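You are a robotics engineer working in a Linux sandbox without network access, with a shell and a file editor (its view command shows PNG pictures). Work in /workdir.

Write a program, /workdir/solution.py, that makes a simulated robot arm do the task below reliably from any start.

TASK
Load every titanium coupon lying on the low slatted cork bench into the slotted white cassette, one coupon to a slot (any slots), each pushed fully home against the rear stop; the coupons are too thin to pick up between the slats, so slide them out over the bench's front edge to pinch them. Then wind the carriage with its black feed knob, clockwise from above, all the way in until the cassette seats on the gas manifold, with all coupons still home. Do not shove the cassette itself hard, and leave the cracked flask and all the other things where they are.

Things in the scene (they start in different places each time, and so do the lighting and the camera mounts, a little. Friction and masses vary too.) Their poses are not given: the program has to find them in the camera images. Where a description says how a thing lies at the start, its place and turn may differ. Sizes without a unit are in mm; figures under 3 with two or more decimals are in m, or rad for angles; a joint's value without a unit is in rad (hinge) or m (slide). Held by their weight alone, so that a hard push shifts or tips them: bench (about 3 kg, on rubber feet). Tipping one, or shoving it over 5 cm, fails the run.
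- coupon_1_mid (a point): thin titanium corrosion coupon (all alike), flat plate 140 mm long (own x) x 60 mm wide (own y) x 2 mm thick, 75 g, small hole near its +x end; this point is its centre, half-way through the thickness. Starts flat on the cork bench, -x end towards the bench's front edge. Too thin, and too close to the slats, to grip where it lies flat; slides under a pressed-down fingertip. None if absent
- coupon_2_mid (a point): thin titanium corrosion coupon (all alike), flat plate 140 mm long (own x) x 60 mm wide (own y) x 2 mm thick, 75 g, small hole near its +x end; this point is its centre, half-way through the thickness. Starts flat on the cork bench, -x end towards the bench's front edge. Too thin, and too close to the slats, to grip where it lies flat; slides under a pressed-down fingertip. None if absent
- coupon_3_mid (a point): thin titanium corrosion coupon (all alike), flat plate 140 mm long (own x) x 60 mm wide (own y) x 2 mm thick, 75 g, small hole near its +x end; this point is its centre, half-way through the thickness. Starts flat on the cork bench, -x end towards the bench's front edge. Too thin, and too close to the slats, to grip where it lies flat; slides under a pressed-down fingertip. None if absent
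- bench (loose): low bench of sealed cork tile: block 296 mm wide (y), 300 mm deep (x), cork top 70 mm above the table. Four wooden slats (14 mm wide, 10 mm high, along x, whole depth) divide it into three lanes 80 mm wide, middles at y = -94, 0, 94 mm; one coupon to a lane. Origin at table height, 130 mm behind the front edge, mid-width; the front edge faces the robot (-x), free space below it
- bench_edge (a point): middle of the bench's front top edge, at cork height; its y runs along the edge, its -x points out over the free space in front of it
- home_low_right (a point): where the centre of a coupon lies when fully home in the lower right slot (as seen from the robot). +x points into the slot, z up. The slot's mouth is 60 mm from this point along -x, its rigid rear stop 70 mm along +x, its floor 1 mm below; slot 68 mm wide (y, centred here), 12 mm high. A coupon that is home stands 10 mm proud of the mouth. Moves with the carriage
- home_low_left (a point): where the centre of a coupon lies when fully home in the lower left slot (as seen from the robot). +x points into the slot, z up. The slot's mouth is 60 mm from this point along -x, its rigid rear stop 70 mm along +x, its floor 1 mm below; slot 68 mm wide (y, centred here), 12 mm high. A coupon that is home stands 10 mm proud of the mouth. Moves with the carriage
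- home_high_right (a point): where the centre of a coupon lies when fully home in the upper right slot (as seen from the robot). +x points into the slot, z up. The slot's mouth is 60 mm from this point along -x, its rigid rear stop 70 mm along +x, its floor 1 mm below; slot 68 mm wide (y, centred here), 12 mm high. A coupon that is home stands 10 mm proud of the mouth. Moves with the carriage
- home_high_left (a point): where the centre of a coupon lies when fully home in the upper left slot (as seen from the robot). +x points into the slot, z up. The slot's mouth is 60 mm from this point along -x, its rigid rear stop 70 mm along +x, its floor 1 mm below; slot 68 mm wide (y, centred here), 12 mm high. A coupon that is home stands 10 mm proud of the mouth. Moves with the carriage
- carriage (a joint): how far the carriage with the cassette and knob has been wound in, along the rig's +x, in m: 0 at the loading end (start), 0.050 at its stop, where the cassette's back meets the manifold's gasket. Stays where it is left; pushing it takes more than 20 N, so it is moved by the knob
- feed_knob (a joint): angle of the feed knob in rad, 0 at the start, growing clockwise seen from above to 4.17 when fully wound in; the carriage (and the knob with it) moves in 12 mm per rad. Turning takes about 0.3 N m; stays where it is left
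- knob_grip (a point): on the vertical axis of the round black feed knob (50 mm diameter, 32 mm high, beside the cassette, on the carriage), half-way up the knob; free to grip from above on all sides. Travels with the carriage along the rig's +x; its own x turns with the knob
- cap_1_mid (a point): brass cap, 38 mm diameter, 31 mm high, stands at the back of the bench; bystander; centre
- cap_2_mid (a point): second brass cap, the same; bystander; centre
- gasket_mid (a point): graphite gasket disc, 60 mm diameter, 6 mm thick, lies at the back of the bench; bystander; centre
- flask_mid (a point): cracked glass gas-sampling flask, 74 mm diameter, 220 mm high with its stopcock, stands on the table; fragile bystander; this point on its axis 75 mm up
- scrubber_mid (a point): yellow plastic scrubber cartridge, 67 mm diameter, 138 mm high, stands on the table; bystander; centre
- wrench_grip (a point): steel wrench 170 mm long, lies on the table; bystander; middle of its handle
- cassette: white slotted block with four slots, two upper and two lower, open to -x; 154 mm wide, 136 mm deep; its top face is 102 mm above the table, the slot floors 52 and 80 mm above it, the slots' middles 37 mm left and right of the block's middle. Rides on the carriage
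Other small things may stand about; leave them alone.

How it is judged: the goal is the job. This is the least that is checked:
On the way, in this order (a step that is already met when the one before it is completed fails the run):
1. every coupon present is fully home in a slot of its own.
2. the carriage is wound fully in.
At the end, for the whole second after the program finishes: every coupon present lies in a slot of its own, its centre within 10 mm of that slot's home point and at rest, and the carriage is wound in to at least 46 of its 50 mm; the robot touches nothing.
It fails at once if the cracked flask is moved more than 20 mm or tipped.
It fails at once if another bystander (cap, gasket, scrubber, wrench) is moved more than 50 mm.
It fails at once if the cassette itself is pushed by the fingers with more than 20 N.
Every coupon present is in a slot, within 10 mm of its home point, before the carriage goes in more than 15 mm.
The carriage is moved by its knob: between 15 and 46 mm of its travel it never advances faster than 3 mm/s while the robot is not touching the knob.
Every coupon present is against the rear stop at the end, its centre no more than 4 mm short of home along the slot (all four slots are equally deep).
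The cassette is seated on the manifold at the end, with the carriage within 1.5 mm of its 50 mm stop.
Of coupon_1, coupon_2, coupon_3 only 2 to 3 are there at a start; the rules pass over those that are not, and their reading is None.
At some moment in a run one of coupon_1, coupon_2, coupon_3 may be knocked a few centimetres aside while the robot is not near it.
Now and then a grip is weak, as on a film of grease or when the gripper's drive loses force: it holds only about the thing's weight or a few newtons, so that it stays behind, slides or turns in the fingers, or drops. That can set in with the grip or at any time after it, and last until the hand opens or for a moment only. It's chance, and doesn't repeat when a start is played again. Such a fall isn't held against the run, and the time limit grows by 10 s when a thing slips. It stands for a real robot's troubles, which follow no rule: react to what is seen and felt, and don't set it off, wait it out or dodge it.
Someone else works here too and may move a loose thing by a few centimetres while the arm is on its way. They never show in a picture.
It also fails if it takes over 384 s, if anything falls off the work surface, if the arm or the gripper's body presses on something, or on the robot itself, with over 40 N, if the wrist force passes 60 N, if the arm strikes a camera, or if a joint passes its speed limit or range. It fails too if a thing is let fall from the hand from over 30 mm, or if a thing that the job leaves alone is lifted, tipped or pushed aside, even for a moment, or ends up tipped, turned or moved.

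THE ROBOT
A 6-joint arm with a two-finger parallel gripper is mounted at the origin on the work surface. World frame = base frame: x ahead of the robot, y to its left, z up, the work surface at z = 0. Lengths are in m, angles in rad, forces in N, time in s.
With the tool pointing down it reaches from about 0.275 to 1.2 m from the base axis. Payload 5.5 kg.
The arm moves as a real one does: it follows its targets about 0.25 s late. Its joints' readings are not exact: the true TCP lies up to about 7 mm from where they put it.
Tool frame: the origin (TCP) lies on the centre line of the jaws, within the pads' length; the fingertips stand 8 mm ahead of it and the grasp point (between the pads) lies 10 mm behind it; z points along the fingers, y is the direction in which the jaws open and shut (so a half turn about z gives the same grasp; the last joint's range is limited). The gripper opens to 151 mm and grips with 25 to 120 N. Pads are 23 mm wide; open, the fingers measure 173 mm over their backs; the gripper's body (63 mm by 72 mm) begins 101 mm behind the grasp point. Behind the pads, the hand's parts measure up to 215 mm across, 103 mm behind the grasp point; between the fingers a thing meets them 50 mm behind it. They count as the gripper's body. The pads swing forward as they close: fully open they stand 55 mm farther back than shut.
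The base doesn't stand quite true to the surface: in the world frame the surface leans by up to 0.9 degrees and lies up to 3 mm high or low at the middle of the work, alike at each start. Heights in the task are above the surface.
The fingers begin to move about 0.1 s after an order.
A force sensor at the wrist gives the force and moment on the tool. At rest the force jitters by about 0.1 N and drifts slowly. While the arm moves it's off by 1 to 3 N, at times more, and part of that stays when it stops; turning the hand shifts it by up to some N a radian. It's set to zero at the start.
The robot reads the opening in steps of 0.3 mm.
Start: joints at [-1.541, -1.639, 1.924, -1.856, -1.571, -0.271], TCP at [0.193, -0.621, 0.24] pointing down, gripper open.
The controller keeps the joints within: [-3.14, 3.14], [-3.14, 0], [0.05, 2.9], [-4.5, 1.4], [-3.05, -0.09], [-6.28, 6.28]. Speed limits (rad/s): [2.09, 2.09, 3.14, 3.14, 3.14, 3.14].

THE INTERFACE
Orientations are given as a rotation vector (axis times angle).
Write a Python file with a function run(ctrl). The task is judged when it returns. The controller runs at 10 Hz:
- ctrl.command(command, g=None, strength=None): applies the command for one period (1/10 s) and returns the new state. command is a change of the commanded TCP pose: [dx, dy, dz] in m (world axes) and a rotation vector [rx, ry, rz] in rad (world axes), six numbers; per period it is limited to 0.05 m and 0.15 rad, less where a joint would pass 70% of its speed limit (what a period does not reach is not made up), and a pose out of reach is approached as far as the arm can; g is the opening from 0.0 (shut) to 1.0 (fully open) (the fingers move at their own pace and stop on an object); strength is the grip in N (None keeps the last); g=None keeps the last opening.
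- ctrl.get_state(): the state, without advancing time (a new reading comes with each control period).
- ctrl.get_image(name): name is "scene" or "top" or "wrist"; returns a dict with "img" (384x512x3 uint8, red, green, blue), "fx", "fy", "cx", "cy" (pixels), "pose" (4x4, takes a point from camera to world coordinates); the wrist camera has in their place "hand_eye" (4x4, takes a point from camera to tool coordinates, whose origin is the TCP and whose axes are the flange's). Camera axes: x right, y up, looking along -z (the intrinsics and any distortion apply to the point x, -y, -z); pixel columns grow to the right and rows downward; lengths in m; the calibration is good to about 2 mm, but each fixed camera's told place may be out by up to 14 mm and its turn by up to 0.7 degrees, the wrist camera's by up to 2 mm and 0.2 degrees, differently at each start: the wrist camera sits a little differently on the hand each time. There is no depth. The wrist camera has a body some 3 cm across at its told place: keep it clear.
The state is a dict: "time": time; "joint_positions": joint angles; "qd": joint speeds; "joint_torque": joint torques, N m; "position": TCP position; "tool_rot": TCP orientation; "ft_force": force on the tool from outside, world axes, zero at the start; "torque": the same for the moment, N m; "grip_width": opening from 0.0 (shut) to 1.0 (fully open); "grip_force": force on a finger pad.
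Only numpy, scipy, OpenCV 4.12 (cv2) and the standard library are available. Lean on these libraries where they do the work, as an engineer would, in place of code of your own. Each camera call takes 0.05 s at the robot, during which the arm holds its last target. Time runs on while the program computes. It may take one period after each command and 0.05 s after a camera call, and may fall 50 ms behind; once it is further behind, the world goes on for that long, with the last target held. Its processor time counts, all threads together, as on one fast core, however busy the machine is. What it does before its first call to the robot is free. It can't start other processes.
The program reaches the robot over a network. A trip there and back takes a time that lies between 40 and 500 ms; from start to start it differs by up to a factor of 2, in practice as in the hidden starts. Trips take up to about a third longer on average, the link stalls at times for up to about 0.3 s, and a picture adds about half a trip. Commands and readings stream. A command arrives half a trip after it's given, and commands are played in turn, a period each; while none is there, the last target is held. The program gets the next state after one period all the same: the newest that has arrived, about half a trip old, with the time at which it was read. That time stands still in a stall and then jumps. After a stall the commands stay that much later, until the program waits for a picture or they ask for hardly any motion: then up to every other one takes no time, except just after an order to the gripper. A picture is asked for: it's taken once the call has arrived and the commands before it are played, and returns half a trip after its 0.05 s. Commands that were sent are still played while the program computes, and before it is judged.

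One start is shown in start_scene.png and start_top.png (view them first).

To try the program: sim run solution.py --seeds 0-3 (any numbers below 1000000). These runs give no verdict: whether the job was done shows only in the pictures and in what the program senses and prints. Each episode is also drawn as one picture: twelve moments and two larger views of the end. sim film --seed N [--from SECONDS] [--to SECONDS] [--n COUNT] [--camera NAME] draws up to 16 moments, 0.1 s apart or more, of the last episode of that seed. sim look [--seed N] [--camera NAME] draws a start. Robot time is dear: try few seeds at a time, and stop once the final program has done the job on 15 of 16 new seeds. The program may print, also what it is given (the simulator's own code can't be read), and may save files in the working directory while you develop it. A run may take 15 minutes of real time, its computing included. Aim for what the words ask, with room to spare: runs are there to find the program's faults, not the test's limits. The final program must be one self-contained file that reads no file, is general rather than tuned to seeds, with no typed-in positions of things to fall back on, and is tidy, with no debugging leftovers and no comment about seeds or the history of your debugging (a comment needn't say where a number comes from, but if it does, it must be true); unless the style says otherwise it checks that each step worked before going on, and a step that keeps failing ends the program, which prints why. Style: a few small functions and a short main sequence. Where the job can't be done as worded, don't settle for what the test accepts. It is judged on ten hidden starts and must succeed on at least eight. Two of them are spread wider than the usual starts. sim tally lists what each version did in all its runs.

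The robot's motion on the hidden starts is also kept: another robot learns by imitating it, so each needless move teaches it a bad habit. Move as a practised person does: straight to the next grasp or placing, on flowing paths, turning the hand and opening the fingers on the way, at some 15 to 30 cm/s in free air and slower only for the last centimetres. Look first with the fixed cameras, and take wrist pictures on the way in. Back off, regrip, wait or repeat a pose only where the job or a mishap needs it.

View /workdir/start_scene.png

View /workdir/start_top.png

```bash
cd /workdir; ls -la; sim --help; nproc; python3 -c "import cv2,scipy,numpy;print(cv2.__version__,scipy.__version__,numpy.__version__)"
```

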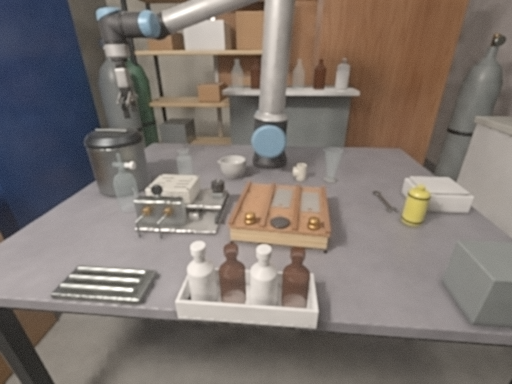

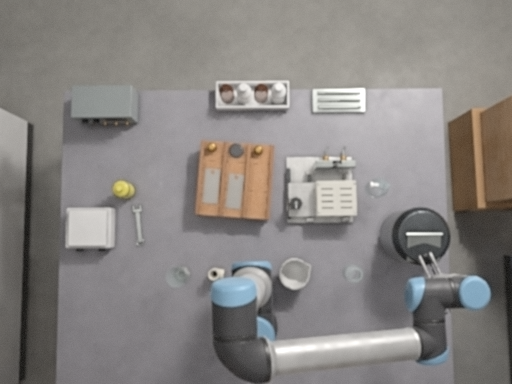

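```text
total 500
drwxr-xr-x  3 agent agent   4096 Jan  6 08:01 .
drwxr-xr-x 23 root  root    4096 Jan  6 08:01 ..
drwxr-xr-x  2 agent agent   4096 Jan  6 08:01 pics
-rw-r--r--  1 agent agent 257128 Jan  1  1970 start_scene.png
-rw-r--r--  1 agent agent 238425 Jan  1  1970 start_top.png
usage: sim [-h] {run,look,film,tally} ...

positional arguments:
  {run,look,film,tally}

options:
  -h, --help            show this help message and exit
4
4.12.0 1.16.1 2.3.5
```

```bash
cd /workdir; for c in run look film tally; do sim $c --help; done; ls pics; sim look --seed 1; sim look --seed 1 --camera wrist; ls pics
```

```text
usage: sim run [-h] [--seeds SEEDS] [--film] program

positional arguments:
  program

options:
  -h, --help     show this help message and exit
  --seeds SEEDS
  --film
usage: sim look [-h] [--seed SEED] [--camera CAMERA]

options:
  -h, --help       show this help message and exit
  --seed SEED
  --camera CAMERA
usage: sim film [-h] [--seed SEED] [--from START] [--to STOP] [--n N]
                [--camera CAMERA]

options:
  -h, --help       show this help message and exit
  --seed SEED
  --from START
  --to STOP
  --n N
  --camera CAMERA
usage: sim tally [-h] [program]

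positional arguments:
  program

options:
  -h, --help  show this help message and exit
picture: /workdir/pics/look_1.png
picture: /workdir/pics/look_2.png
look_1.png
look_2.png
```

View /workdir/pics/look_1.png

View /workdir/pics/look_2.png

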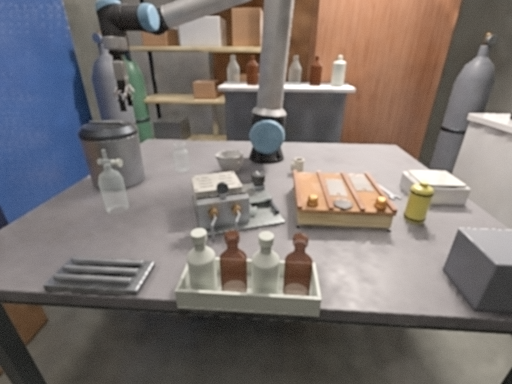

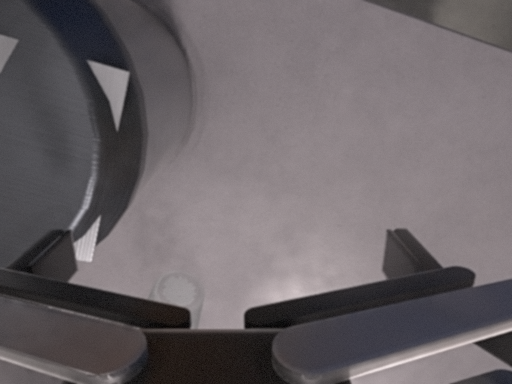

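```bash
cd /workdir; mkdir -p looks; for s in $(seq 0 19); do f=$(sim look --seed $s --camera top | awk '{print $2}'); mv $f looks/top_$s.png; done
python3 -c "
import cv2,numpy as np
ims=[cv2.imread(f'looks/top_{s}.png') for s in range(20)]
print(ims[0].shape)
ims=[i[60:330,40:480] for i in ims]
cv2.imwrite('m.png',np.vstack([np.hstack(ims[r*4:r*4+4]) for r in range(5)]))"
```

View /workdir/m.png

```text
(384, 512, 3)
```

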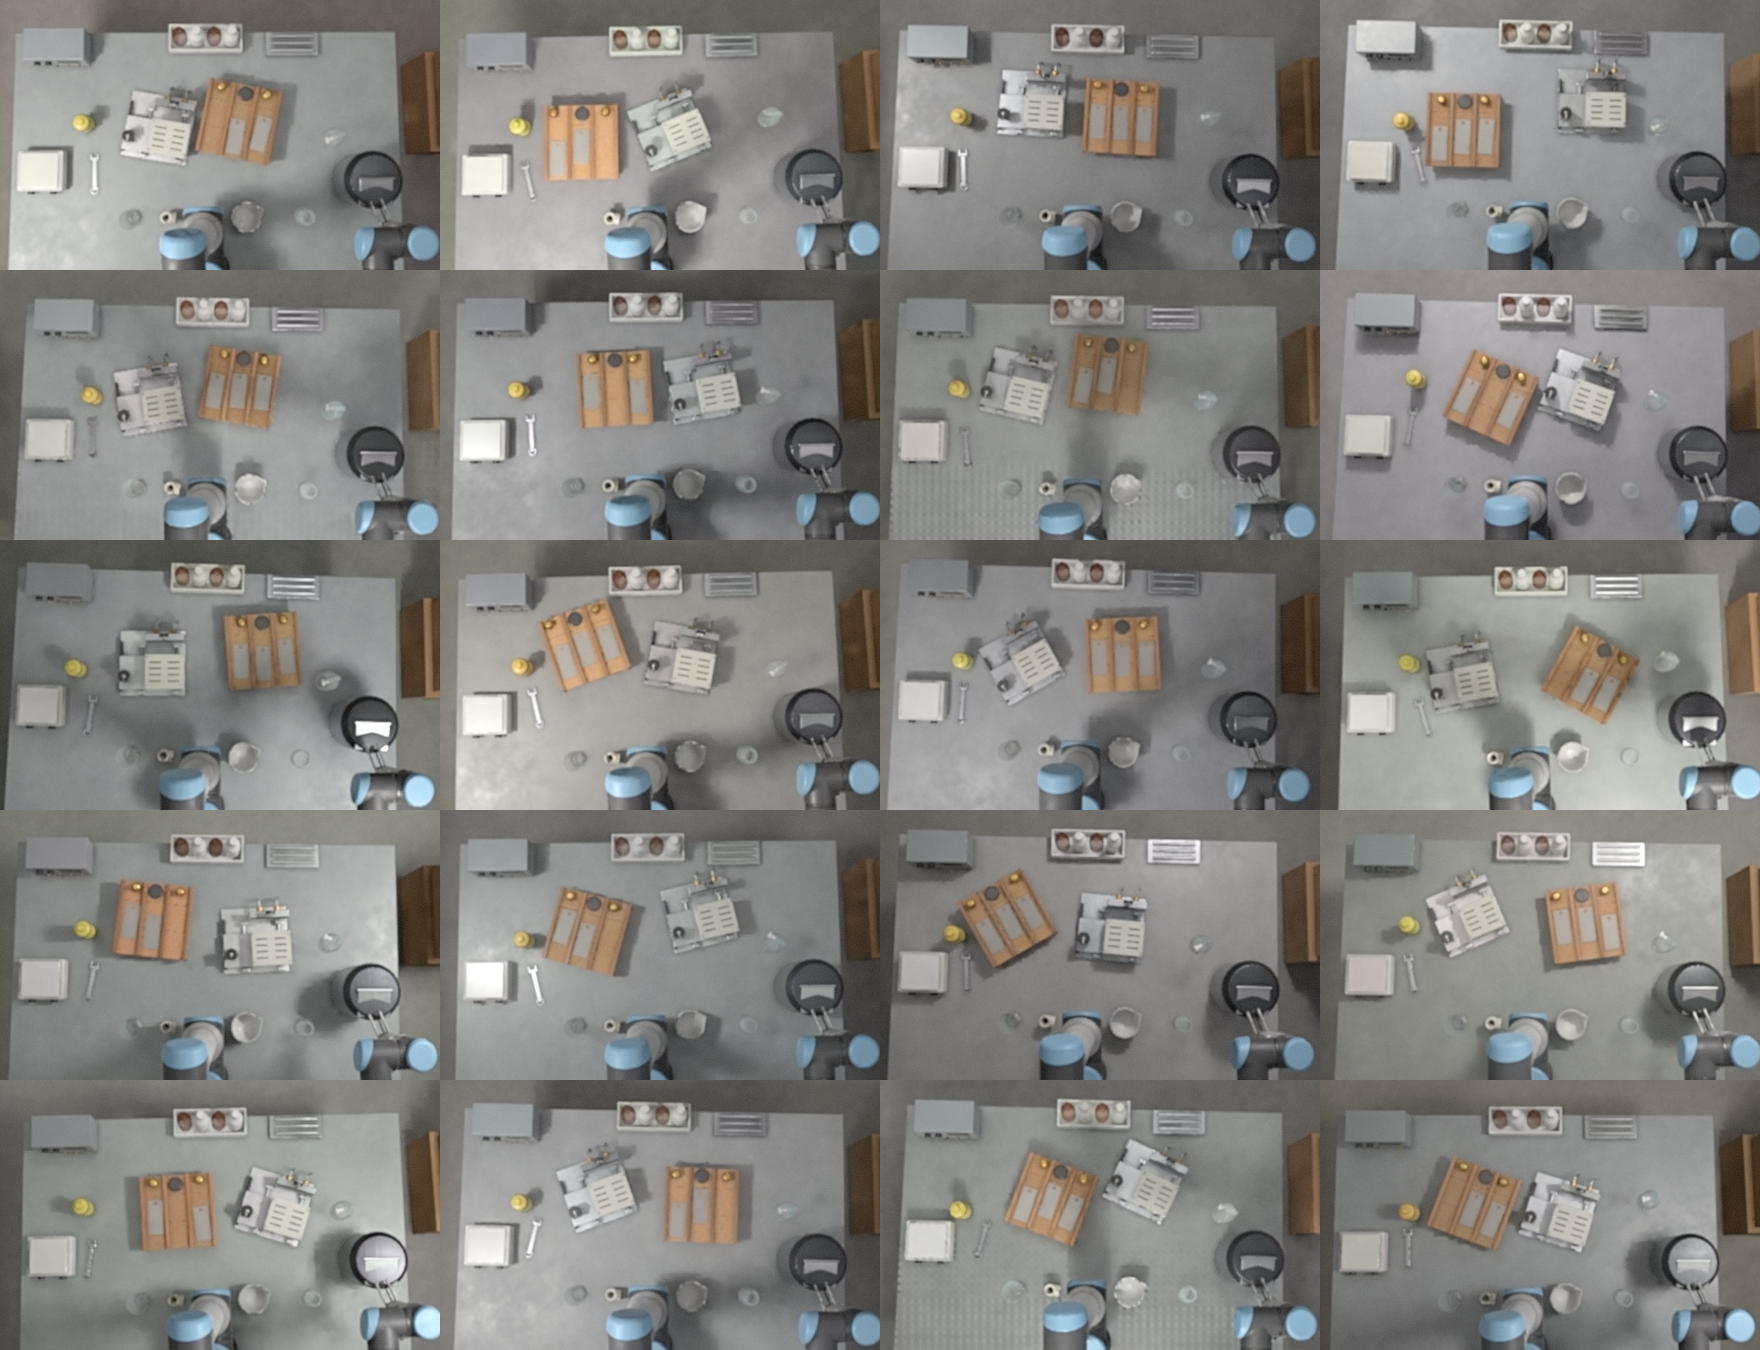

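```bash
cd /workdir; mkdir -p d; cat > e0.py <<'E'
import numpy as np, pickle
from scipy.spatial.transform import Rotation as R
def run(ctrl):
    np.set_printoptions(precision=4,suppress=True)
    s=ctrl.get_state(); print(s)
    out={}
    for n in ['top','scene','wrist']:
        im=ctrl.get_image(n); out[n]=im
        print(n,{k:v for k,v in im.items() if k!='img'}, ctrl.get_state()['time'])
    print(R.from_rotvec(s['tool_rot']).as_matrix())
    pickle.dump(out,open('d/e0.pkl','wb'))
E
sim run e0.py --seeds 0
```

```text
seed 0: ran (2.27 s)
  peaks (forces smoothed over 0.04 s; joint_speed as a share of its limit): {'wrist_N': 0.02, 'joint_speed': 0.0}
  printed:
    {'time': 0.0, 'joint_positions': array([-1.541 , -1.6387,  1.9242, -1.8563, -1.5708, -0.271 ]), 'qd': array([ 0.0006, -0.0004, -0.0006, -0.001 , -0.0002, -0.    ]), 'joint_torque': array([  0.3846, -40.1934, -47.1425,  -4.5486,   0.037 ,   0.0098]), 'position': array([ 0.1926, -0.6208,  0.24  ]), 'tool_rot': array([-2.5292,  1.8635,  0.    ]), 'ft_force': array([0., 0., 0.]), 'torque': array([-0.    , -0.0005,  0.0003]), 'grip_force': 0.0, 'grip_width': 0.9990716180371354}
    top {'fx': 519.4376242128008, 'fy': 519.4376242128008, 'cx': 253.27620252361348, 'cy': 187.88291308516614, 'pose': array([[-0.0131,  0.9969, -0.0777,  0.4114],
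           [-0.9999, -0.0134, -0.0042, -0.0385],
           [-0.0053,  0.0776,  0.997 ,  2.1494],
           [ 0.    ,  0.    ,  0.    ,  1.    ]])} 0.2167
    scene {'fx': 272.78670616151777, 'fy': 272.78670616151777, 'cx': 257.9596894648208, 'cy': 190.93123010906632, 'pose': array([[-0.0998, -0.4458,  0.8895,  1.4083],
           [ 0.9948, -0.0616,  0.0808,  0.0609],
           [ 0.0188,  0.893 ,  0.4497,  0.5107],
           [ 0.    ,  0.    ,  0.    ,  1.    ]])} 0.55
    wrist {'fx': 382.55591420405585, 'fy': 382.55591420405585, 'cx': 250.26752996620633, 'cy': 190.49410656926815, 'hand_eye': array([[-0.0002,  0.9464,  0.3231,  0.0863],
           [ 1.    ,  0.0003, -0.0003,  0.0088],
           [-0.0004,  0.3231, -0.9464, -0.2147],
           [ 0.    ,  0.    ,  0.    ,  1.    ]])} 0.85
    [[ 0.2963 -0.9551 -0.    ]
     [-0.9551 -0.2963  0.    ]
     [-0.     -0.     -1.    ]]
1 run
```

```bash
cd /workdir; cat > e1.py <<'E'
import numpy as np, pickle
from scipy.spatial.transform import Rotation as R
def down(yaw): return R.from_euler('z',yaw)*R.from_euler('x',np.pi)
def run(ctrl):
    np.set_printoptions(precision=4,suppress=True)
    s=ctrl.get_state()
    cur=[s['position'].copy(),R.from_rotvec(s['tool_rot'])]
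    top=ctrl.get_image('top')
    def px(u,v,z):
        d=top['pose'][:3,:3]@np.array([(u-top['cx'])/top['fx'],-(v-top['cy'])/top['fy'],-1]);o=top['pose'][:3,3]
        return o+d*(z-o[2])/d[2]
    log=[]
    def move(p,r,T,g=None):
        p0,r0=cur; n=int(T*10); rv=(r*r0.inv()).as_rotvec()
        for i in range(1,n+1):
            a=(1-np.cos(np.pi*i/n))/2
            pp=p0+(np.array(p)-p0)*a; rr=R.from_rotvec(rv*a)*r0
            s=ctrl.command(np.r_[pp-cur[0],(rr*cur[1].inv()).as_rotvec()],g)
            cur[:]=[pp,rr]; log.append((pp,s))
    pics=[]
    def snap():
        for i in range(5): s=ctrl.command(np.zeros(6)); log.append((cur[0],s))
        im=ctrl.get_image('wrist'); s2=ctrl.get_state()
        print(s['time'],s2['time'],s2['position']-cur[0],s['position']-cur[0],s2['joint_positions'],s2['ft_force'],s2['grip_width'])
        pics.append((im,s2))
    b=px(280,185,.07); c=px(212,197,.1); print(b,c)
    yaw=-0.17
    move(cur[0]+[0,.05,.12],cur[1],1)
    move([b[0]-.04,b[1],.32],down(yaw),3,g=0); snap()
    move([b[0]-.06,b[1],.18],down(yaw),1); snap()
    move([c[0]-.04,c[1],.30],down(yaw),1.6,g=.4); snap()
    move([c[0]-.08,c[1],.17],down(yaw),1.2); snap()
    move([c[0]-.06,c[1],.22],down(yaw)*R.from_euler('y',.7),1.5); snap()
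    pickle.dump((top,pics,log,ctrl.get_image('scene')),open('d/e1.pkl','wb'))
E
sim run e1.py --seeds 0; python3 -c "
import pickle,cv2,numpy as np
top,pics,log,sc=pickle.load(open('d/e1.pkl','rb'))
ims=[cv2.resize(p[0]['img'][...,::-1],None,fx=1.7,fy=1.7,interpolation=cv2.INTER_CUBIC) for p in pics+[(sc,)]]
cv2.imwrite('m.png',np.vstack([np.hstack(ims[i:i+2]) for i in (0,2,4)]))"
```

View /workdir/m.png

```text
seed 0: ran (15.44 s)
  peaks (forces smoothed over 0.04 s; joint_speed as a share of its limit): {'wrist_N': 0.9, 'joint_speed': 0.27}
  printed:
    [ 0.5836 -0.1371  0.07  ] [0.5372 0.1339 0.1   ]
    4.7333 5.0333 [-0.0001 -0.0001  0.    ] [-0.001  -0.0013  0.0001] [-0.5629 -1.8259  1.9353 -1.6803 -1.5708 -0.3926] [-0.8895 -0.1864 -0.3953] 0.0
    6.5583 6.9167 [ 0.     -0.      0.0002] [0.0004 0.     0.0031] [-0.5833 -1.8013  2.17   -1.9395 -1.5708 -0.4133] [-1.0716  0.2684 -0.0494] -0.0
    8.9917 9.35 [ 0.     -0.0002 -0.0001] [ 0.0005 -0.0032 -0.0014] [-0.0821 -1.9073  2.0266 -1.6901 -1.5708  0.0879] [-0.6397 -0.3512  0.0037] 0.39962864721485414
    11.0583 11.3917 [ 0.0001 -0.      0.0002] [ 0.0006 -0.      0.0019] [-0.089  -1.9268  2.2728 -1.9168 -1.5708  0.081 ] [-1.0379 -0.2245 -0.3745] 0.39962864721485414
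    13.3917 13.7583 [ 0. -0. -0.] [-0.0002  0.     -0.0008] [ 0.0111 -2.2686  2.6405 -2.6341 -1.687   0.1393] [-0.9284 -0.1479 -0.557 ] 0.39962864721485414
seed 0 drawn, picture: /workdir/pics/film_2_0.png
1 run
```

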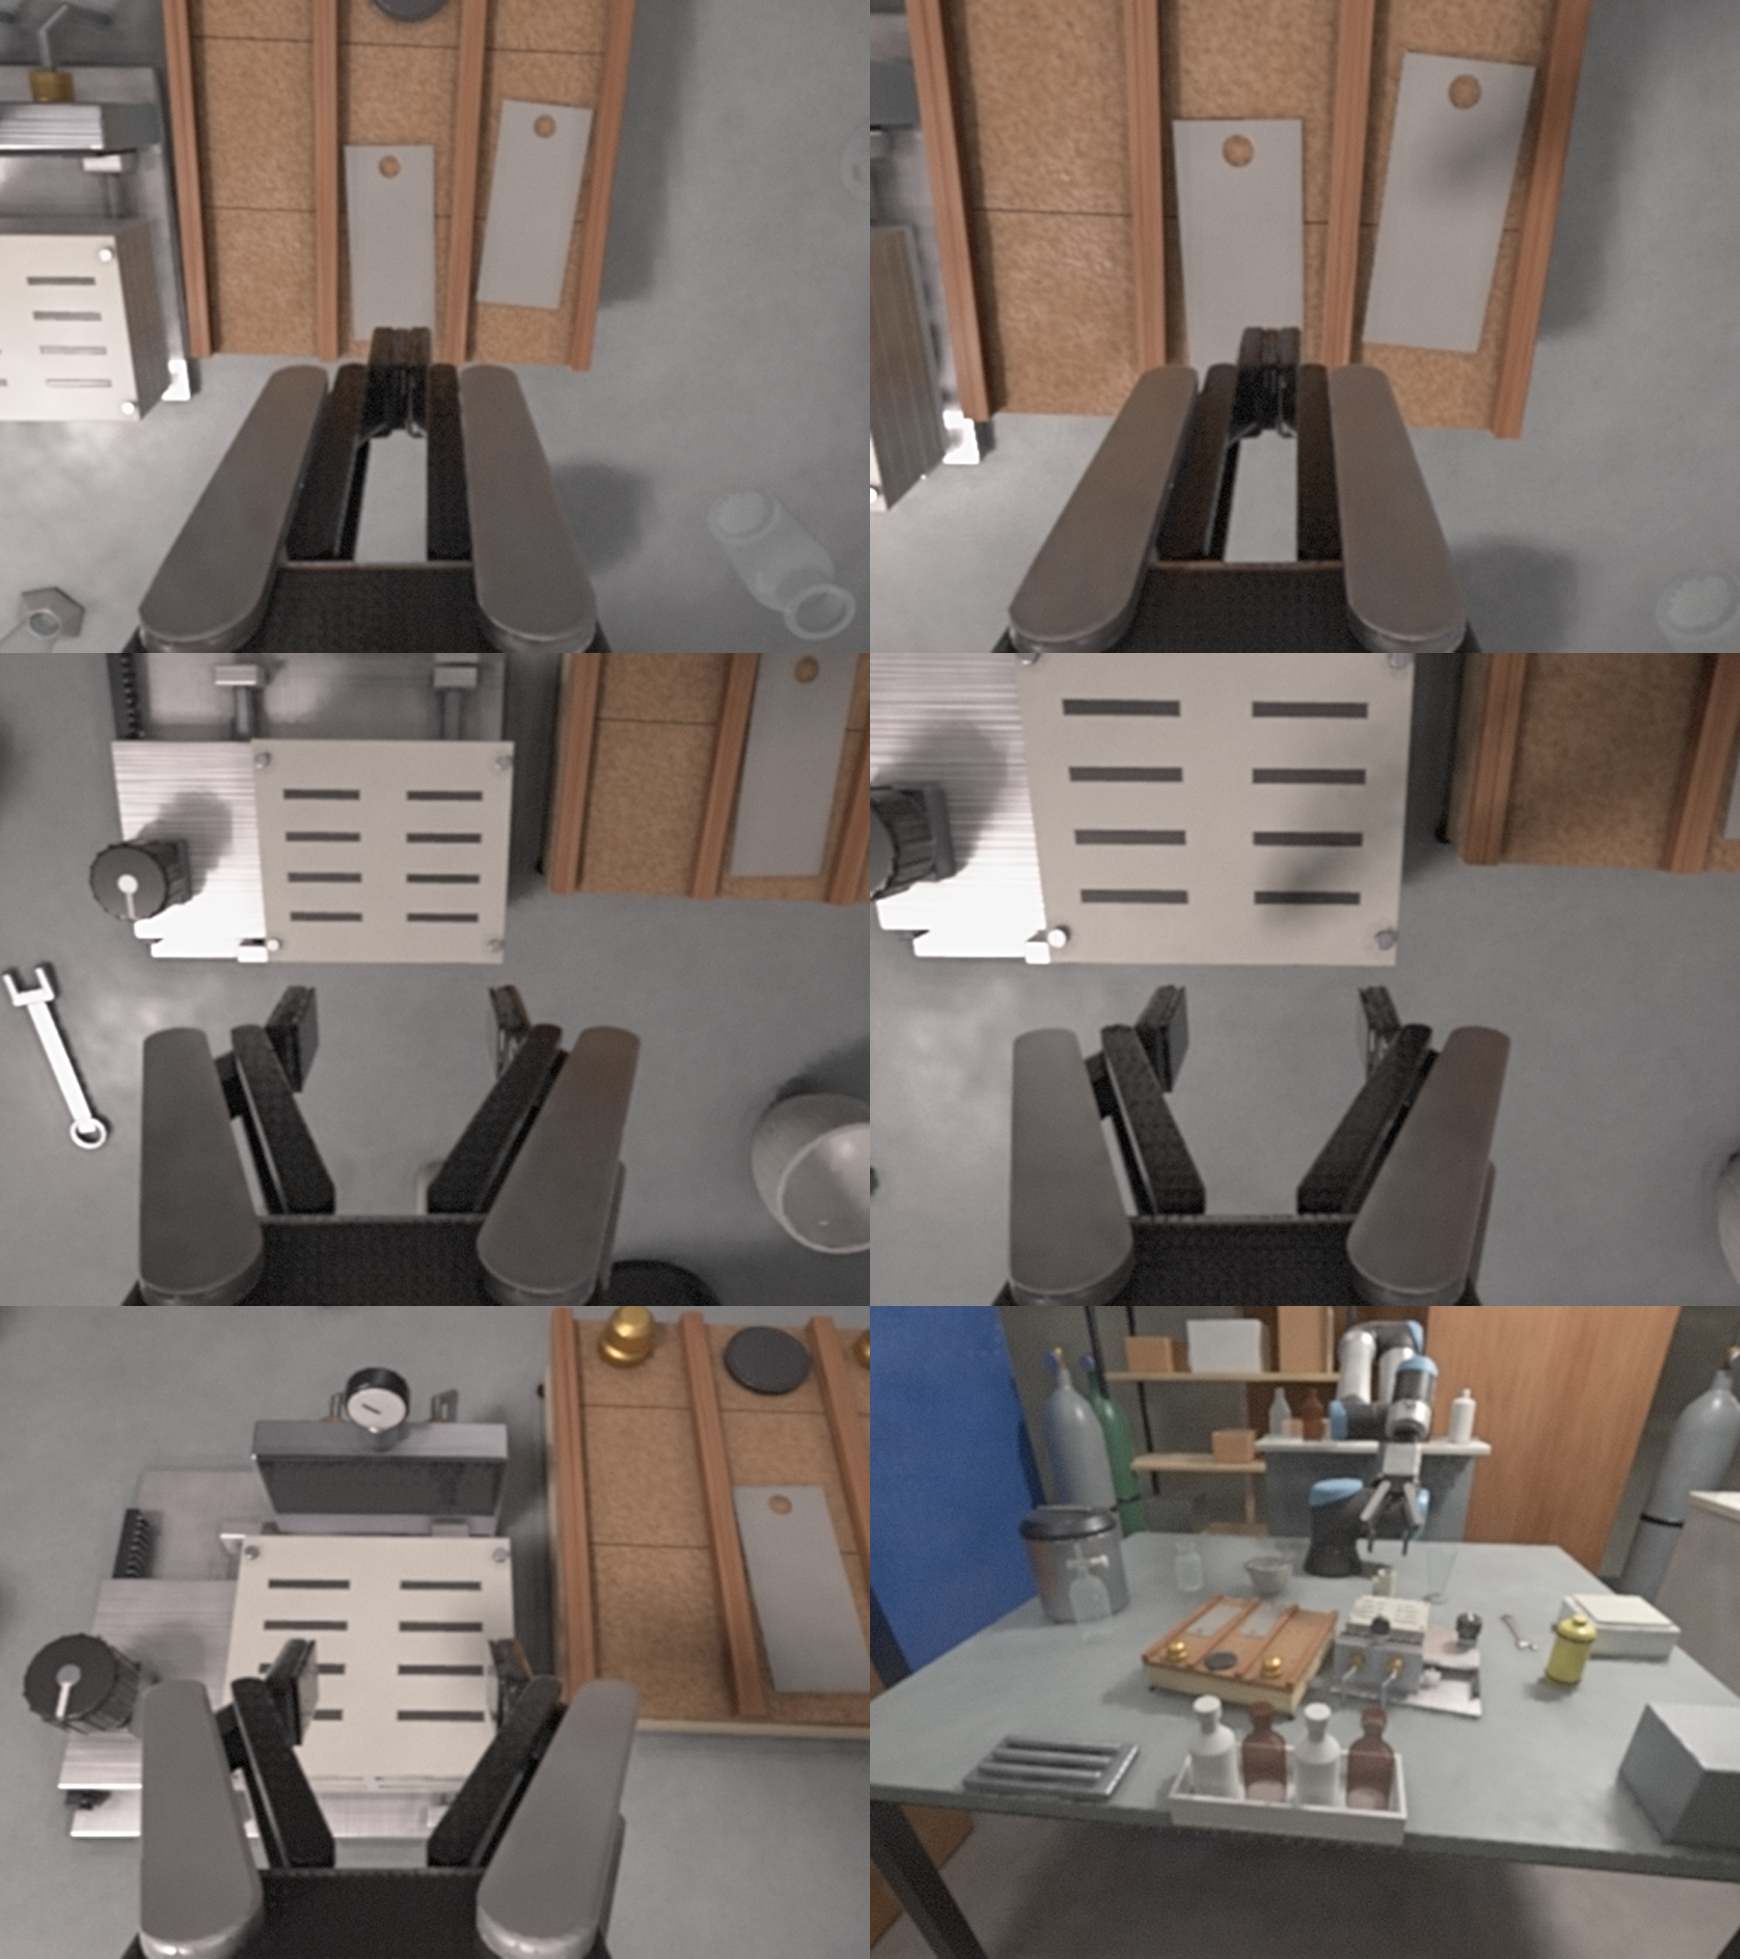

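```bash
cd /workdir; cat > lib.py <<'E'
import numpy as np,cv2,pickle
from scipy.spatial.transform import Rotation as R
np.set_printoptions(precision=4,suppress=True,linewidth=160)
def campose(im,s):
    if 'pose' in im: return im['pose']
    T=np.eye(4);T[:3,:3]=R.from_rotvec(s['tool_rot']).as_matrix();T[:3,3]=s['position'];return T@im['hand_eye']
def proj(im,T,P):
    c=(P-T[:3,3])@T[:3,:3]
    return np.stack([im['cx']+im['fx']*c[...,0]/-c[...,2],im['cy']-im['fy']*c[...,1]/-c[...,2]],-1)
def back(im,T,uv,z):
    uv=np.asarray(uv,float)
    d=np.stack([(uv[...,0]-im['cx'])/im['fx'],-(uv[...,1]-im['cy'])/im['fy'],-np.ones(uv.shape[:-1])],-1)@T[:3,:3].T
    return T[:3,3]+d*((z-T[2,3])/d[...,2])[...,None]
def ortho(im,T,c,yaw,h,res):
    a=np.arange(h,-h,-res);X,Y=np.meshgrid(a,a,indexing='ij')
    P=np.stack([X,Y,0*X],-1)@R.from_euler('z',yaw).as_matrix().T+c
    uv=proj(im,T,P).astype(np.float32)
    return cv2.remap(im['img'],uv[...,0],uv[...,1],cv2.INTER_CUBIC)
E
cat > a1.py <<'E'
from lib import *
from scipy.optimize import least_squares
top,pics,log,sc=pickle.load(open('d/e1.pkl','rb'))
V=[]
for k in (2,3):
    im,s=pics[k];T=campose(im,s)
    g=im['img'].mean(2).astype(np.float32)
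    bg=cv2.morphologyEx(g,cv2.MORPH_CLOSE,np.ones((17,17)))
    m=(g<.7*bg).astype(np.uint8)
    n,l,st,c=cv2.connectedComponentsWithStats(m)
    cs=np.array([c[i] for i in range(1,n) if st[i,2]>35 and st[i,3]<14 and st[i,2]<80 and 110<c[i,0]<290 and c[i,1]<170])
    P=back(im,T,cs,.102); Q=P@R.from_euler('z',-.17).as_matrix()
    o=np.lexsort((Q[:,0],Q[:,1]>Q[:,1].mean())); V.append((im,T,cs[o])); print(Q[o])
for i in range(8):
    r=least_squares(lambda P:np.concatenate([proj(im,T,P)-c[i] for im,T,c in V]),[.5,.1,.1]);print(r.x@R.from_euler('z',-.17).as_matrix(),r.fun)
c=np.array([.535,.135,.102])
o=[ortho(pics[k][0],campose(*pics[k]),c,-.17,.2,.0005) for k in (2,3,4,0)]
cv2.imwrite('m.png',np.vstack([np.hstack(o[:2]),np.hstack(o[2:])])[...,::-1])
for p,s in log[::3]: print(round(s['time'],2),p-s['position'],s['ft_force'],s['torque'],round(s['grip_width'],3))
E
python3 a1.py
```

View /workdir/m.png

View /workdir/pics/film_2_0.png

```text
[[0.4543 0.1962 0.102 ]
 [0.4795 0.1953 0.102 ]
 [0.5049 0.1957 0.102 ]
 [0.5305 0.1955 0.102 ]
 [0.4544 0.2718 0.102 ]
 [0.4802 0.2719 0.102 ]
 [0.5057 0.2721 0.102 ]
 [0.5314 0.2715 0.102 ]]
[[0.4548 0.1962 0.102 ]
 [0.4804 0.1954 0.102 ]
 [0.5061 0.1956 0.102 ]
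 [0.5317 0.1948 0.102 ]
 [0.4556 0.2721 0.102 ]
 [0.4813 0.2708 0.102 ]
 [0.5069 0.2705 0.102 ]
 [0.5325 0.2712 0.102 ]]
[0.4582 0.1965 0.118 ] [ 0.1014 -0.0387 -0.0676  0.0258]
[0.4821 0.1957 0.1164] [ 0.0642 -0.0108 -0.0425  0.0072]
[0.5064 0.1959 0.1147] [ 0.1445 -0.016  -0.0947  0.0105]
[0.5311 0.1952 0.112 ] [ 0.5703 -0.0416 -0.3713  0.0271]
[0.4567 0.2705 0.1088] [ 0.1758 -0.5823 -0.1184  0.3923]
[0.4804 0.2719 0.0984] [ 0.4887 -0.8158 -0.3301  0.551 ]
[0.5065 0.2715 0.0998] [ 0.8633 -0.9634 -0.5763  0.6432]
[0.5321 0.2702 0.1069] [ 0.5067 -0.4254 -0.3319  0.2787]
0.31 [-0.      0.0012  0.0029] [ 0.0503 -0.0588 -0.0493] [-0.0061  0.001  -0.003 ] 0.999
0.61 [-0.      0.0167  0.0405] [-0.22   -0.1375 -0.5468] [-0.0354 -0.0002 -0.0145] 0.999
0.89 [0.     0.0311 0.0748] [-0.5955 -0.8901 -1.9479] [-0.0412  0.0146  0.007 ] 0.999
1.2 [-0.      0.022   0.0511] [ 0.9759  1.2615 -0.5583] [ 0.0225 -0.0049  0.0048] 0.999
1.5 [0.0085 0.0161 0.0107] [0.1175 1.1537 0.4553] [0.0592 0.0236 0.0079] 0.999
1.83 [ 0.0288  0.0362 -0.0023] [-0.2526 -0.0916 -0.0887] [-0.0417  0.0517  0.0002] 0.707
2.12 [ 0.052   0.0646 -0.0058] [-1.305  -0.6119  0.5153] [-0.0747  0.0771  0.0022] 0.376
2.4 [ 0.0714  0.0892 -0.0083] [-0.5501 -0.4677 -1.2029] [-0.0535  0.0651  0.0066] 0.074
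2.68 [ 0.0849  0.1068 -0.01  ] [-0.7715 -0.0398 -1.2018] [-0.0528  0.047   0.0021] 0.0
3.02 [ 0.0805  0.1023 -0.0095] [-0.72   -1.9413  2.2189] [-0.0132  0.0279 -0.0016] 0.0
3.33 [ 0.0753  0.0961 -0.0088] [ 1.1892 -1.7903 -0.7428] [0.013  0.0001 0.0069] 0.0
3.62 [ 0.0641  0.082  -0.0075] [-1.1191 -0.4873 -1.9404] [ 0.0241 -0.0189 -0.0007] -0.0
3.89 [ 0.0485  0.062  -0.0057] [ 0.1956  0.1844 -1.2241] [ 0.0579 -0.0314  0.006 ] -0.0
4.23 [ 0.0205  0.0263 -0.0024] [-0.3084 -0.9303  0.4166] [ 0.0675 -0.0497  0.0016] -0.0
4.53 [ 0.0044  0.0057 -0.0005] [-0.1018  0.6932 -0.2406] [ 0.0686 -0.0389  0.0048] -0.0
5.16 [-0.0005  0.0001 -0.0035] [-1.1474 -0.3116 -0.463 ] [-0.0018  0.0201  0.0043] 0.0
5.45 [-0.0067  0.0001 -0.0468] [-0.9478 -0.3853  0.6952] [0.0039 0.0033 0.0017] 0.0
5.77 [-0.0123  0.0003 -0.0832] [ 0.1059 -0.737   1.0181] [0.0098 0.0064 0.0088] 0.0
6.08 [-0.0085  0.0005 -0.0547] [-0.6867  1.1297 -0.0076] [0.0157 0.0155 0.0145] 0.0
6.36 [-0.002   0.0001 -0.0129] [-0.8021 -0.316  -0.8241] [0.0124 0.0237 0.0069] -0.0
7.03 [-0.0003  0.0026  0.001 ] [-0.8219  0.2359 -0.1919] [0.0151 0.0186 0.0088] 0.0
7.32 [-0.0037  0.0382  0.0169] [-0.43   -0.3792 -0.4197] [-0.078  -0.0003  0.0105] 0.13
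7.62 [-0.0086  0.0853  0.0379] [-0.5884 -0.9057 -1.1794] [-0.1166 -0.0099  0.0059] 0.4
7.92 [-0.0118  0.1097  0.0486] [-0.9579  1.7478  0.8466] [-0.0784 -0.0001  0.0039] 0.4
8.21 [-0.0115  0.1001  0.0444] [-2.8116  1.0579  0.7668] [0.022  0.0102 0.0111] 0.4
8.53 [-0.0063  0.0504  0.0223] [-1.0339  1.7499 -0.6697] [ 0.1118  0.026  -0.0004] 0.4
8.82 [-0.0015  0.0104  0.0045] [-0.808   0.993  -1.1055] [0.1524 0.0237 0.0069] 0.4
9.43 [-0.0007  0.0001 -0.0022] [-0.787  -0.2942  0.0827] [0.0139 0.0093 0.0077] 0.4
9.72 [-0.0099  0.     -0.032 ] [-0.7751 -0.515  -0.0553] [ 0.0045 -0.0108  0.0014] 0.4
10.03 [-0.0205  0.     -0.0659] [-0.8887  1.3309 -0.8485] [ 0.0159 -0.0131  0.0086] 0.4
10.34 [-0.0198  0.0001 -0.0628] [-0.9444 -0.6658 -0.7405] [0.0124 0.0148 0.0132] 0.4
10.64 [-0.0087  0.     -0.0272] [-0.0138 -2.0216 -0.4588] [ 0.0092  0.0226 -0.0029] 0.4
10.94 [-0.0014  0.     -0.0043] [-0.5867 -0.3434 -0.9433] [0.0187 0.0319 0.0058] 0.4
11.59 [0.0009 0.     0.0021] [-0.9728 -0.0932 -0.3319] [0.0175 0.0162 0.0047] 0.4
11.88 [0.0046 0.     0.0116] [-0.5274 -0.6115 -0.8382] [0.0136 0.0033 0.0001] 0.4
12.2 [0.0078 0.0001 0.0203] [-0.1792 -0.7233  0.3898] [0.0718 0.292  0.0021] 0.4
12.47 [0.0084 0.0001 0.0232] [-1.2455  0.5212  0.4774] [ 0.1545  0.8117 -0.0038] 0.4
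12.78 [0.0052 0.0001 0.0166] [-0.6831  0.4903 -1.0375] [0.2757 1.449  0.0115] 0.4
13.1 [0.0011 0.     0.0049] [-0.6013  0.7342 -0.8929] [0.3495 1.9269 0.0085] 0.4
13.39 [ 0.0002 -0.      0.0008] [-0.7878 -0.2919 -0.5033] [0.349  2.0376 0.0095] 0.4
```

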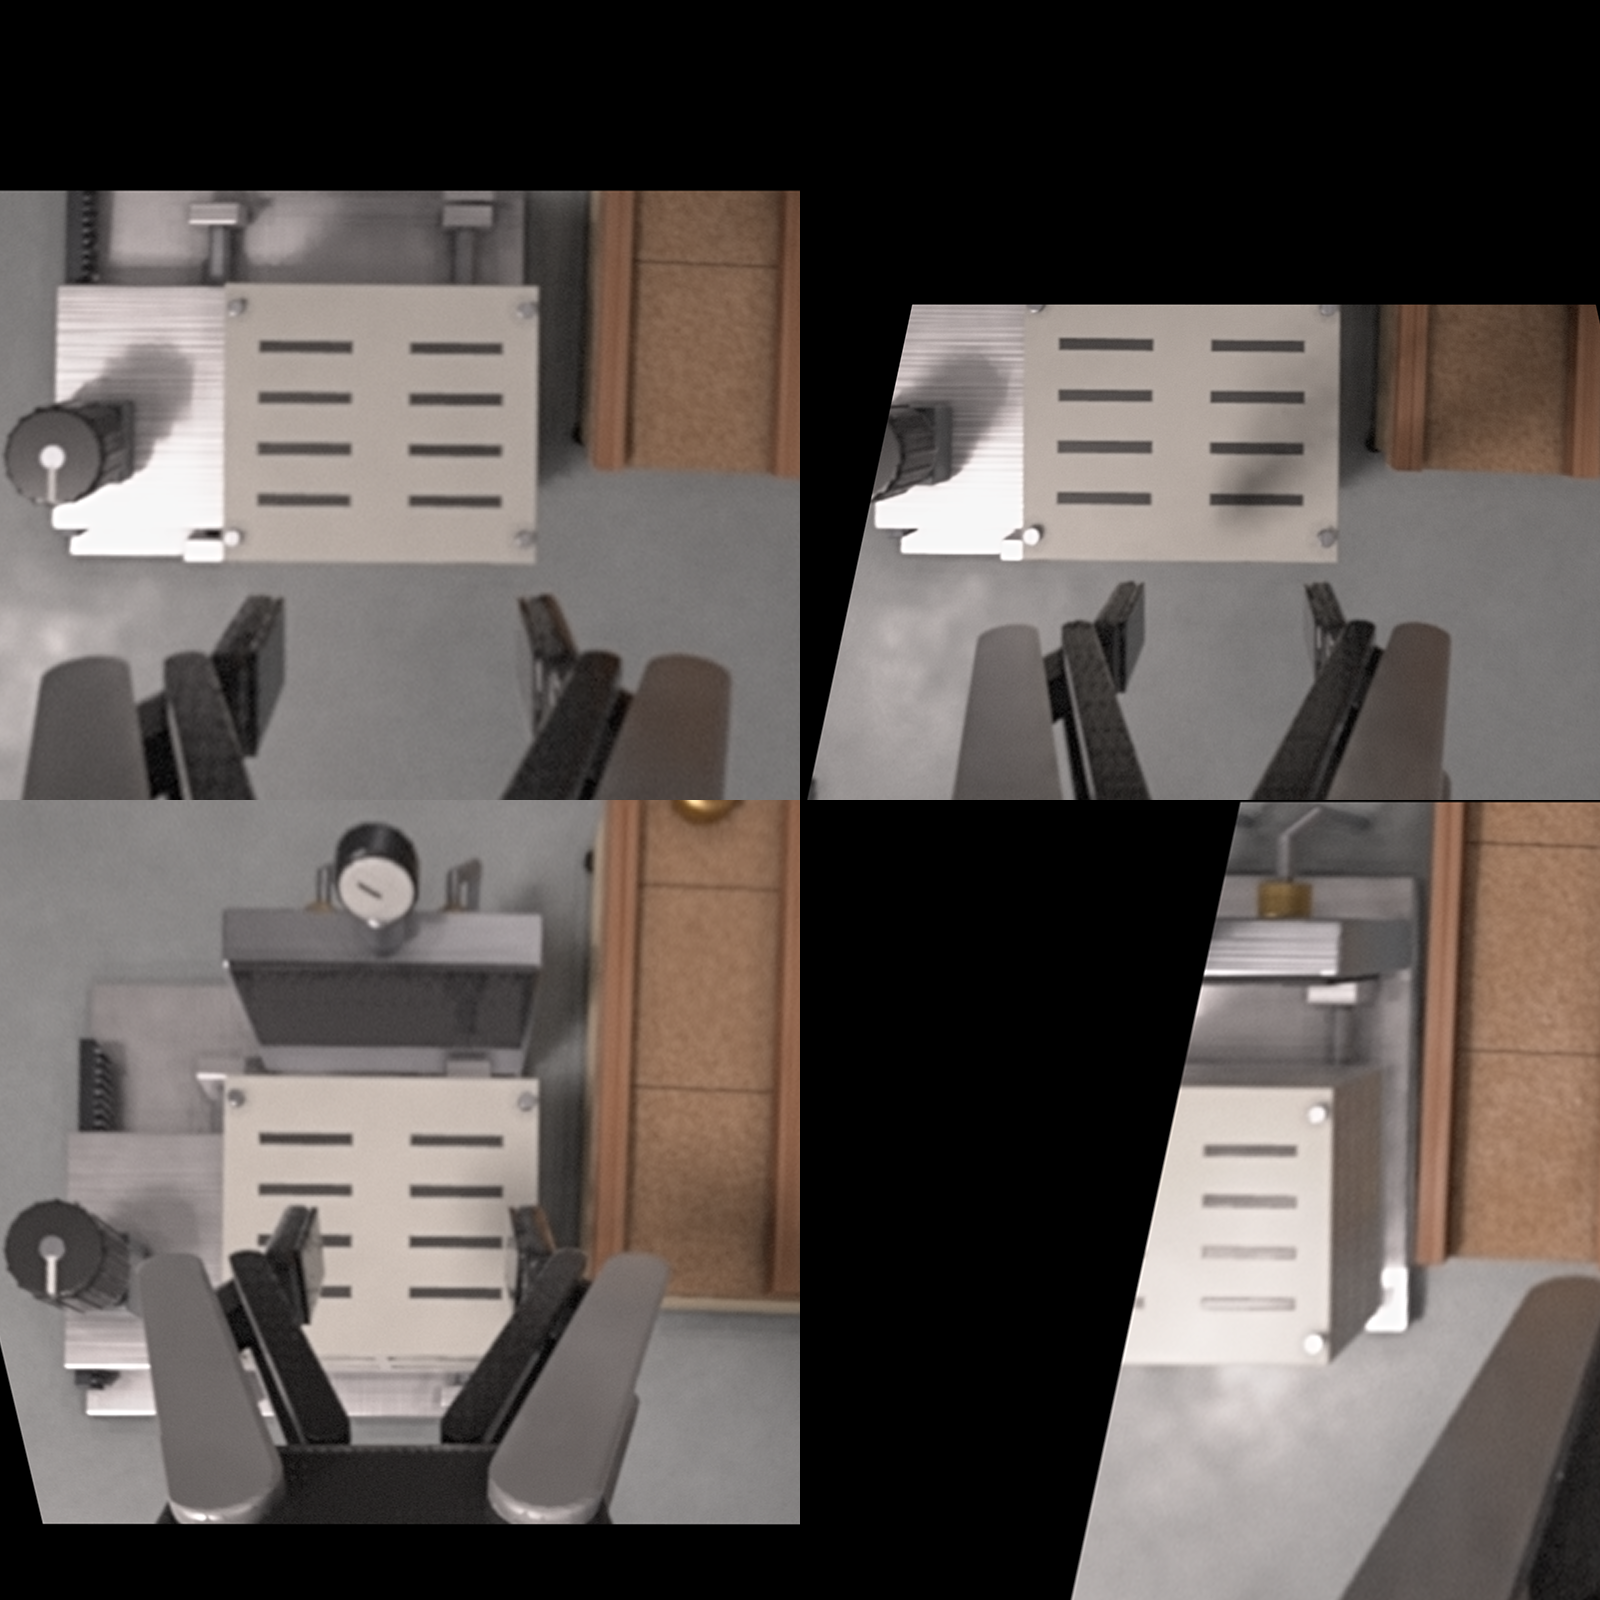

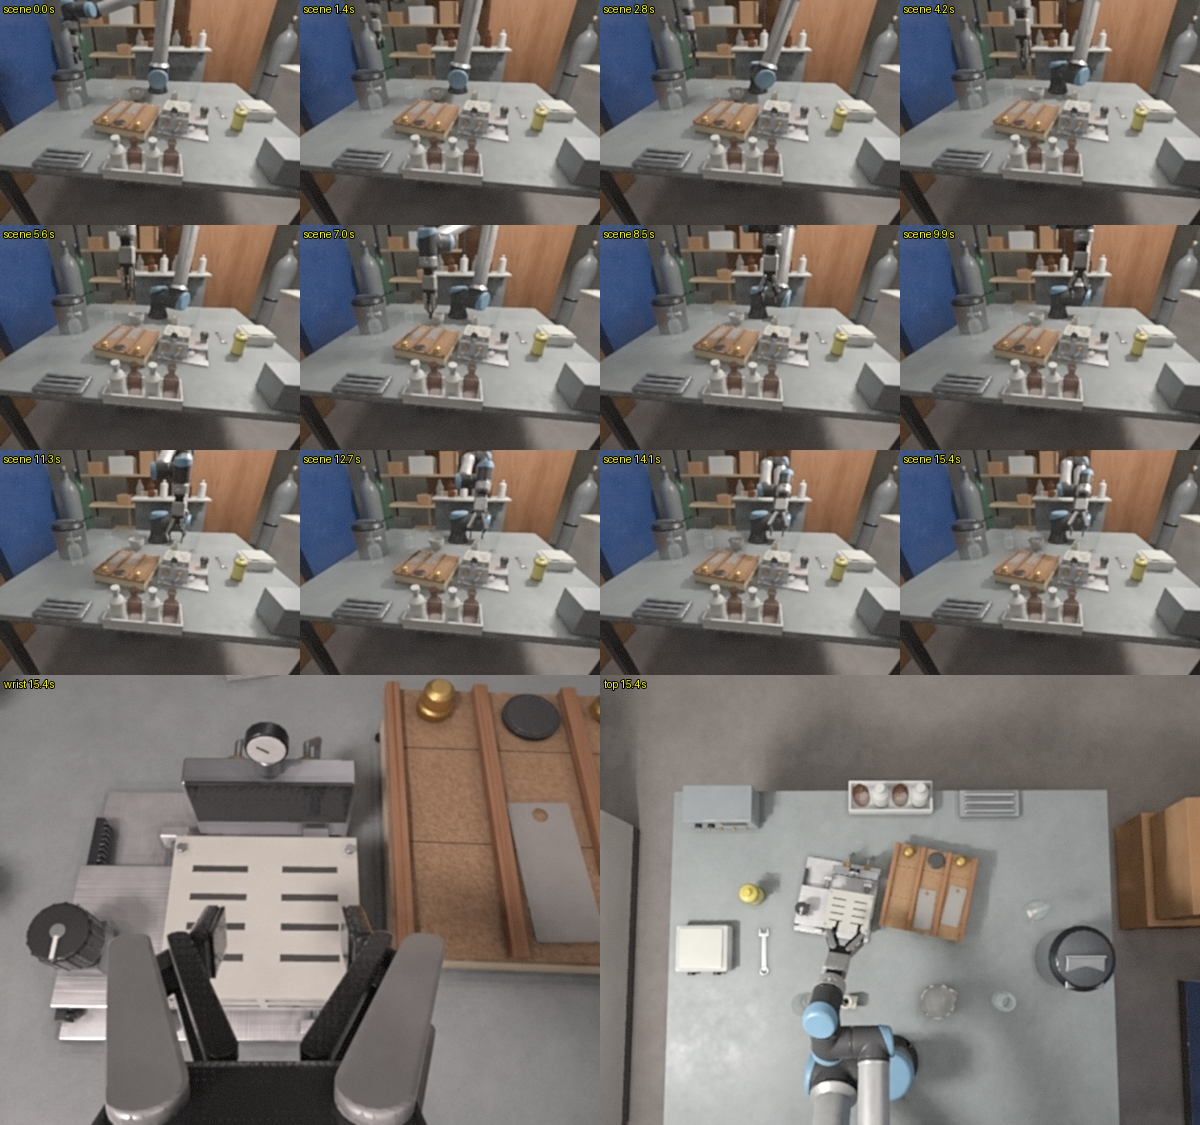

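```bash
cd /workdir; cat > vis.py <<'E'
import cv2
import numpy as np
from scipy.optimize import least_squares
from scipy.spatial.transform import Rotation as Rot

def place(pose, local):
    """World position of points given in the frame pose = (x, y, z, yaw)."""
    return Rot.from_euler("z", pose[3]).apply(local) + pose[:3]

def relative(pose, world):
    return Rot.from_euler("z", -pose[3]).apply(np.asarray(world) - pose[:3])

class View:
    def __init__(self, shot, cam):
        self.img = shot["img"].astype(np.float32)
        self.f = np.array([shot["fx"], -shot["fy"]])
        self.c = np.array([shot["cx"], shot["cy"]])
        self.cam = cam
    def project(self, pts):
        p = (pts - self.cam[:3, 3]) @ self.cam[:3, :3]
        return self.c + self.f * p[..., :2] / -p[..., 2:]
    def sample(self, uv):
        return cv2.remap(self.img, uv.astype(np.float32), None, cv2.INTER_LINEAR)
    def plan(self, pose, half, res):
        a = np.arange(-half, half, res)
        grid = np.stack(np.meshgrid(a, a, [0.0], indexing="ij"), -1)[:, :, 0]
        world = place(pose, grid.reshape(-1, 3)).reshape(grid.shape)
        return self.sample(self.project(world)), grid
E
cat > a2.py <<'E'
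from lib import *
top,pics,log,sc=pickle.load(open('d/e1.pkl','rb'))
for n,uv,z in [('mortar',(287,277),.05),('bottle',(207,277),.04),('glass',(171,277),.05),('b2',(345,276),.05),('flask',(375,197),.05),('pot',(413,240),.2)]:
    print(n,back(top,top['pose'],uv,z))
o=ortho(top,top['pose'],np.array([.55,0,.07]),0,.6,.0015)
for x in np.arange(.2,.7,.1): cv2.line(o,(0,int((1.15-x)/.0015)),(30,int((1.15-x)/.0015)),(255,0,0))
cv2.imwrite('m.png',np.hstack([o,cv2.resize(sc['img'][100:300,120:420],None,fx=4,fy=4,interpolation=cv2.INTER_CUBIC)])[...,::-1])
E
python3 a2.py
```

View /workdir/m.png

```text
mortar [ 0.2157 -0.1597  0.05  ]
bottle [0.2189 0.1613 0.04  ]
glass [0.2216 0.3045 0.05  ]
b2 [ 0.2168 -0.3916  0.05  ]
flask [ 0.5314 -0.5212  0.05  ]
pot [ 0.3604 -0.6232  0.2   ]
```

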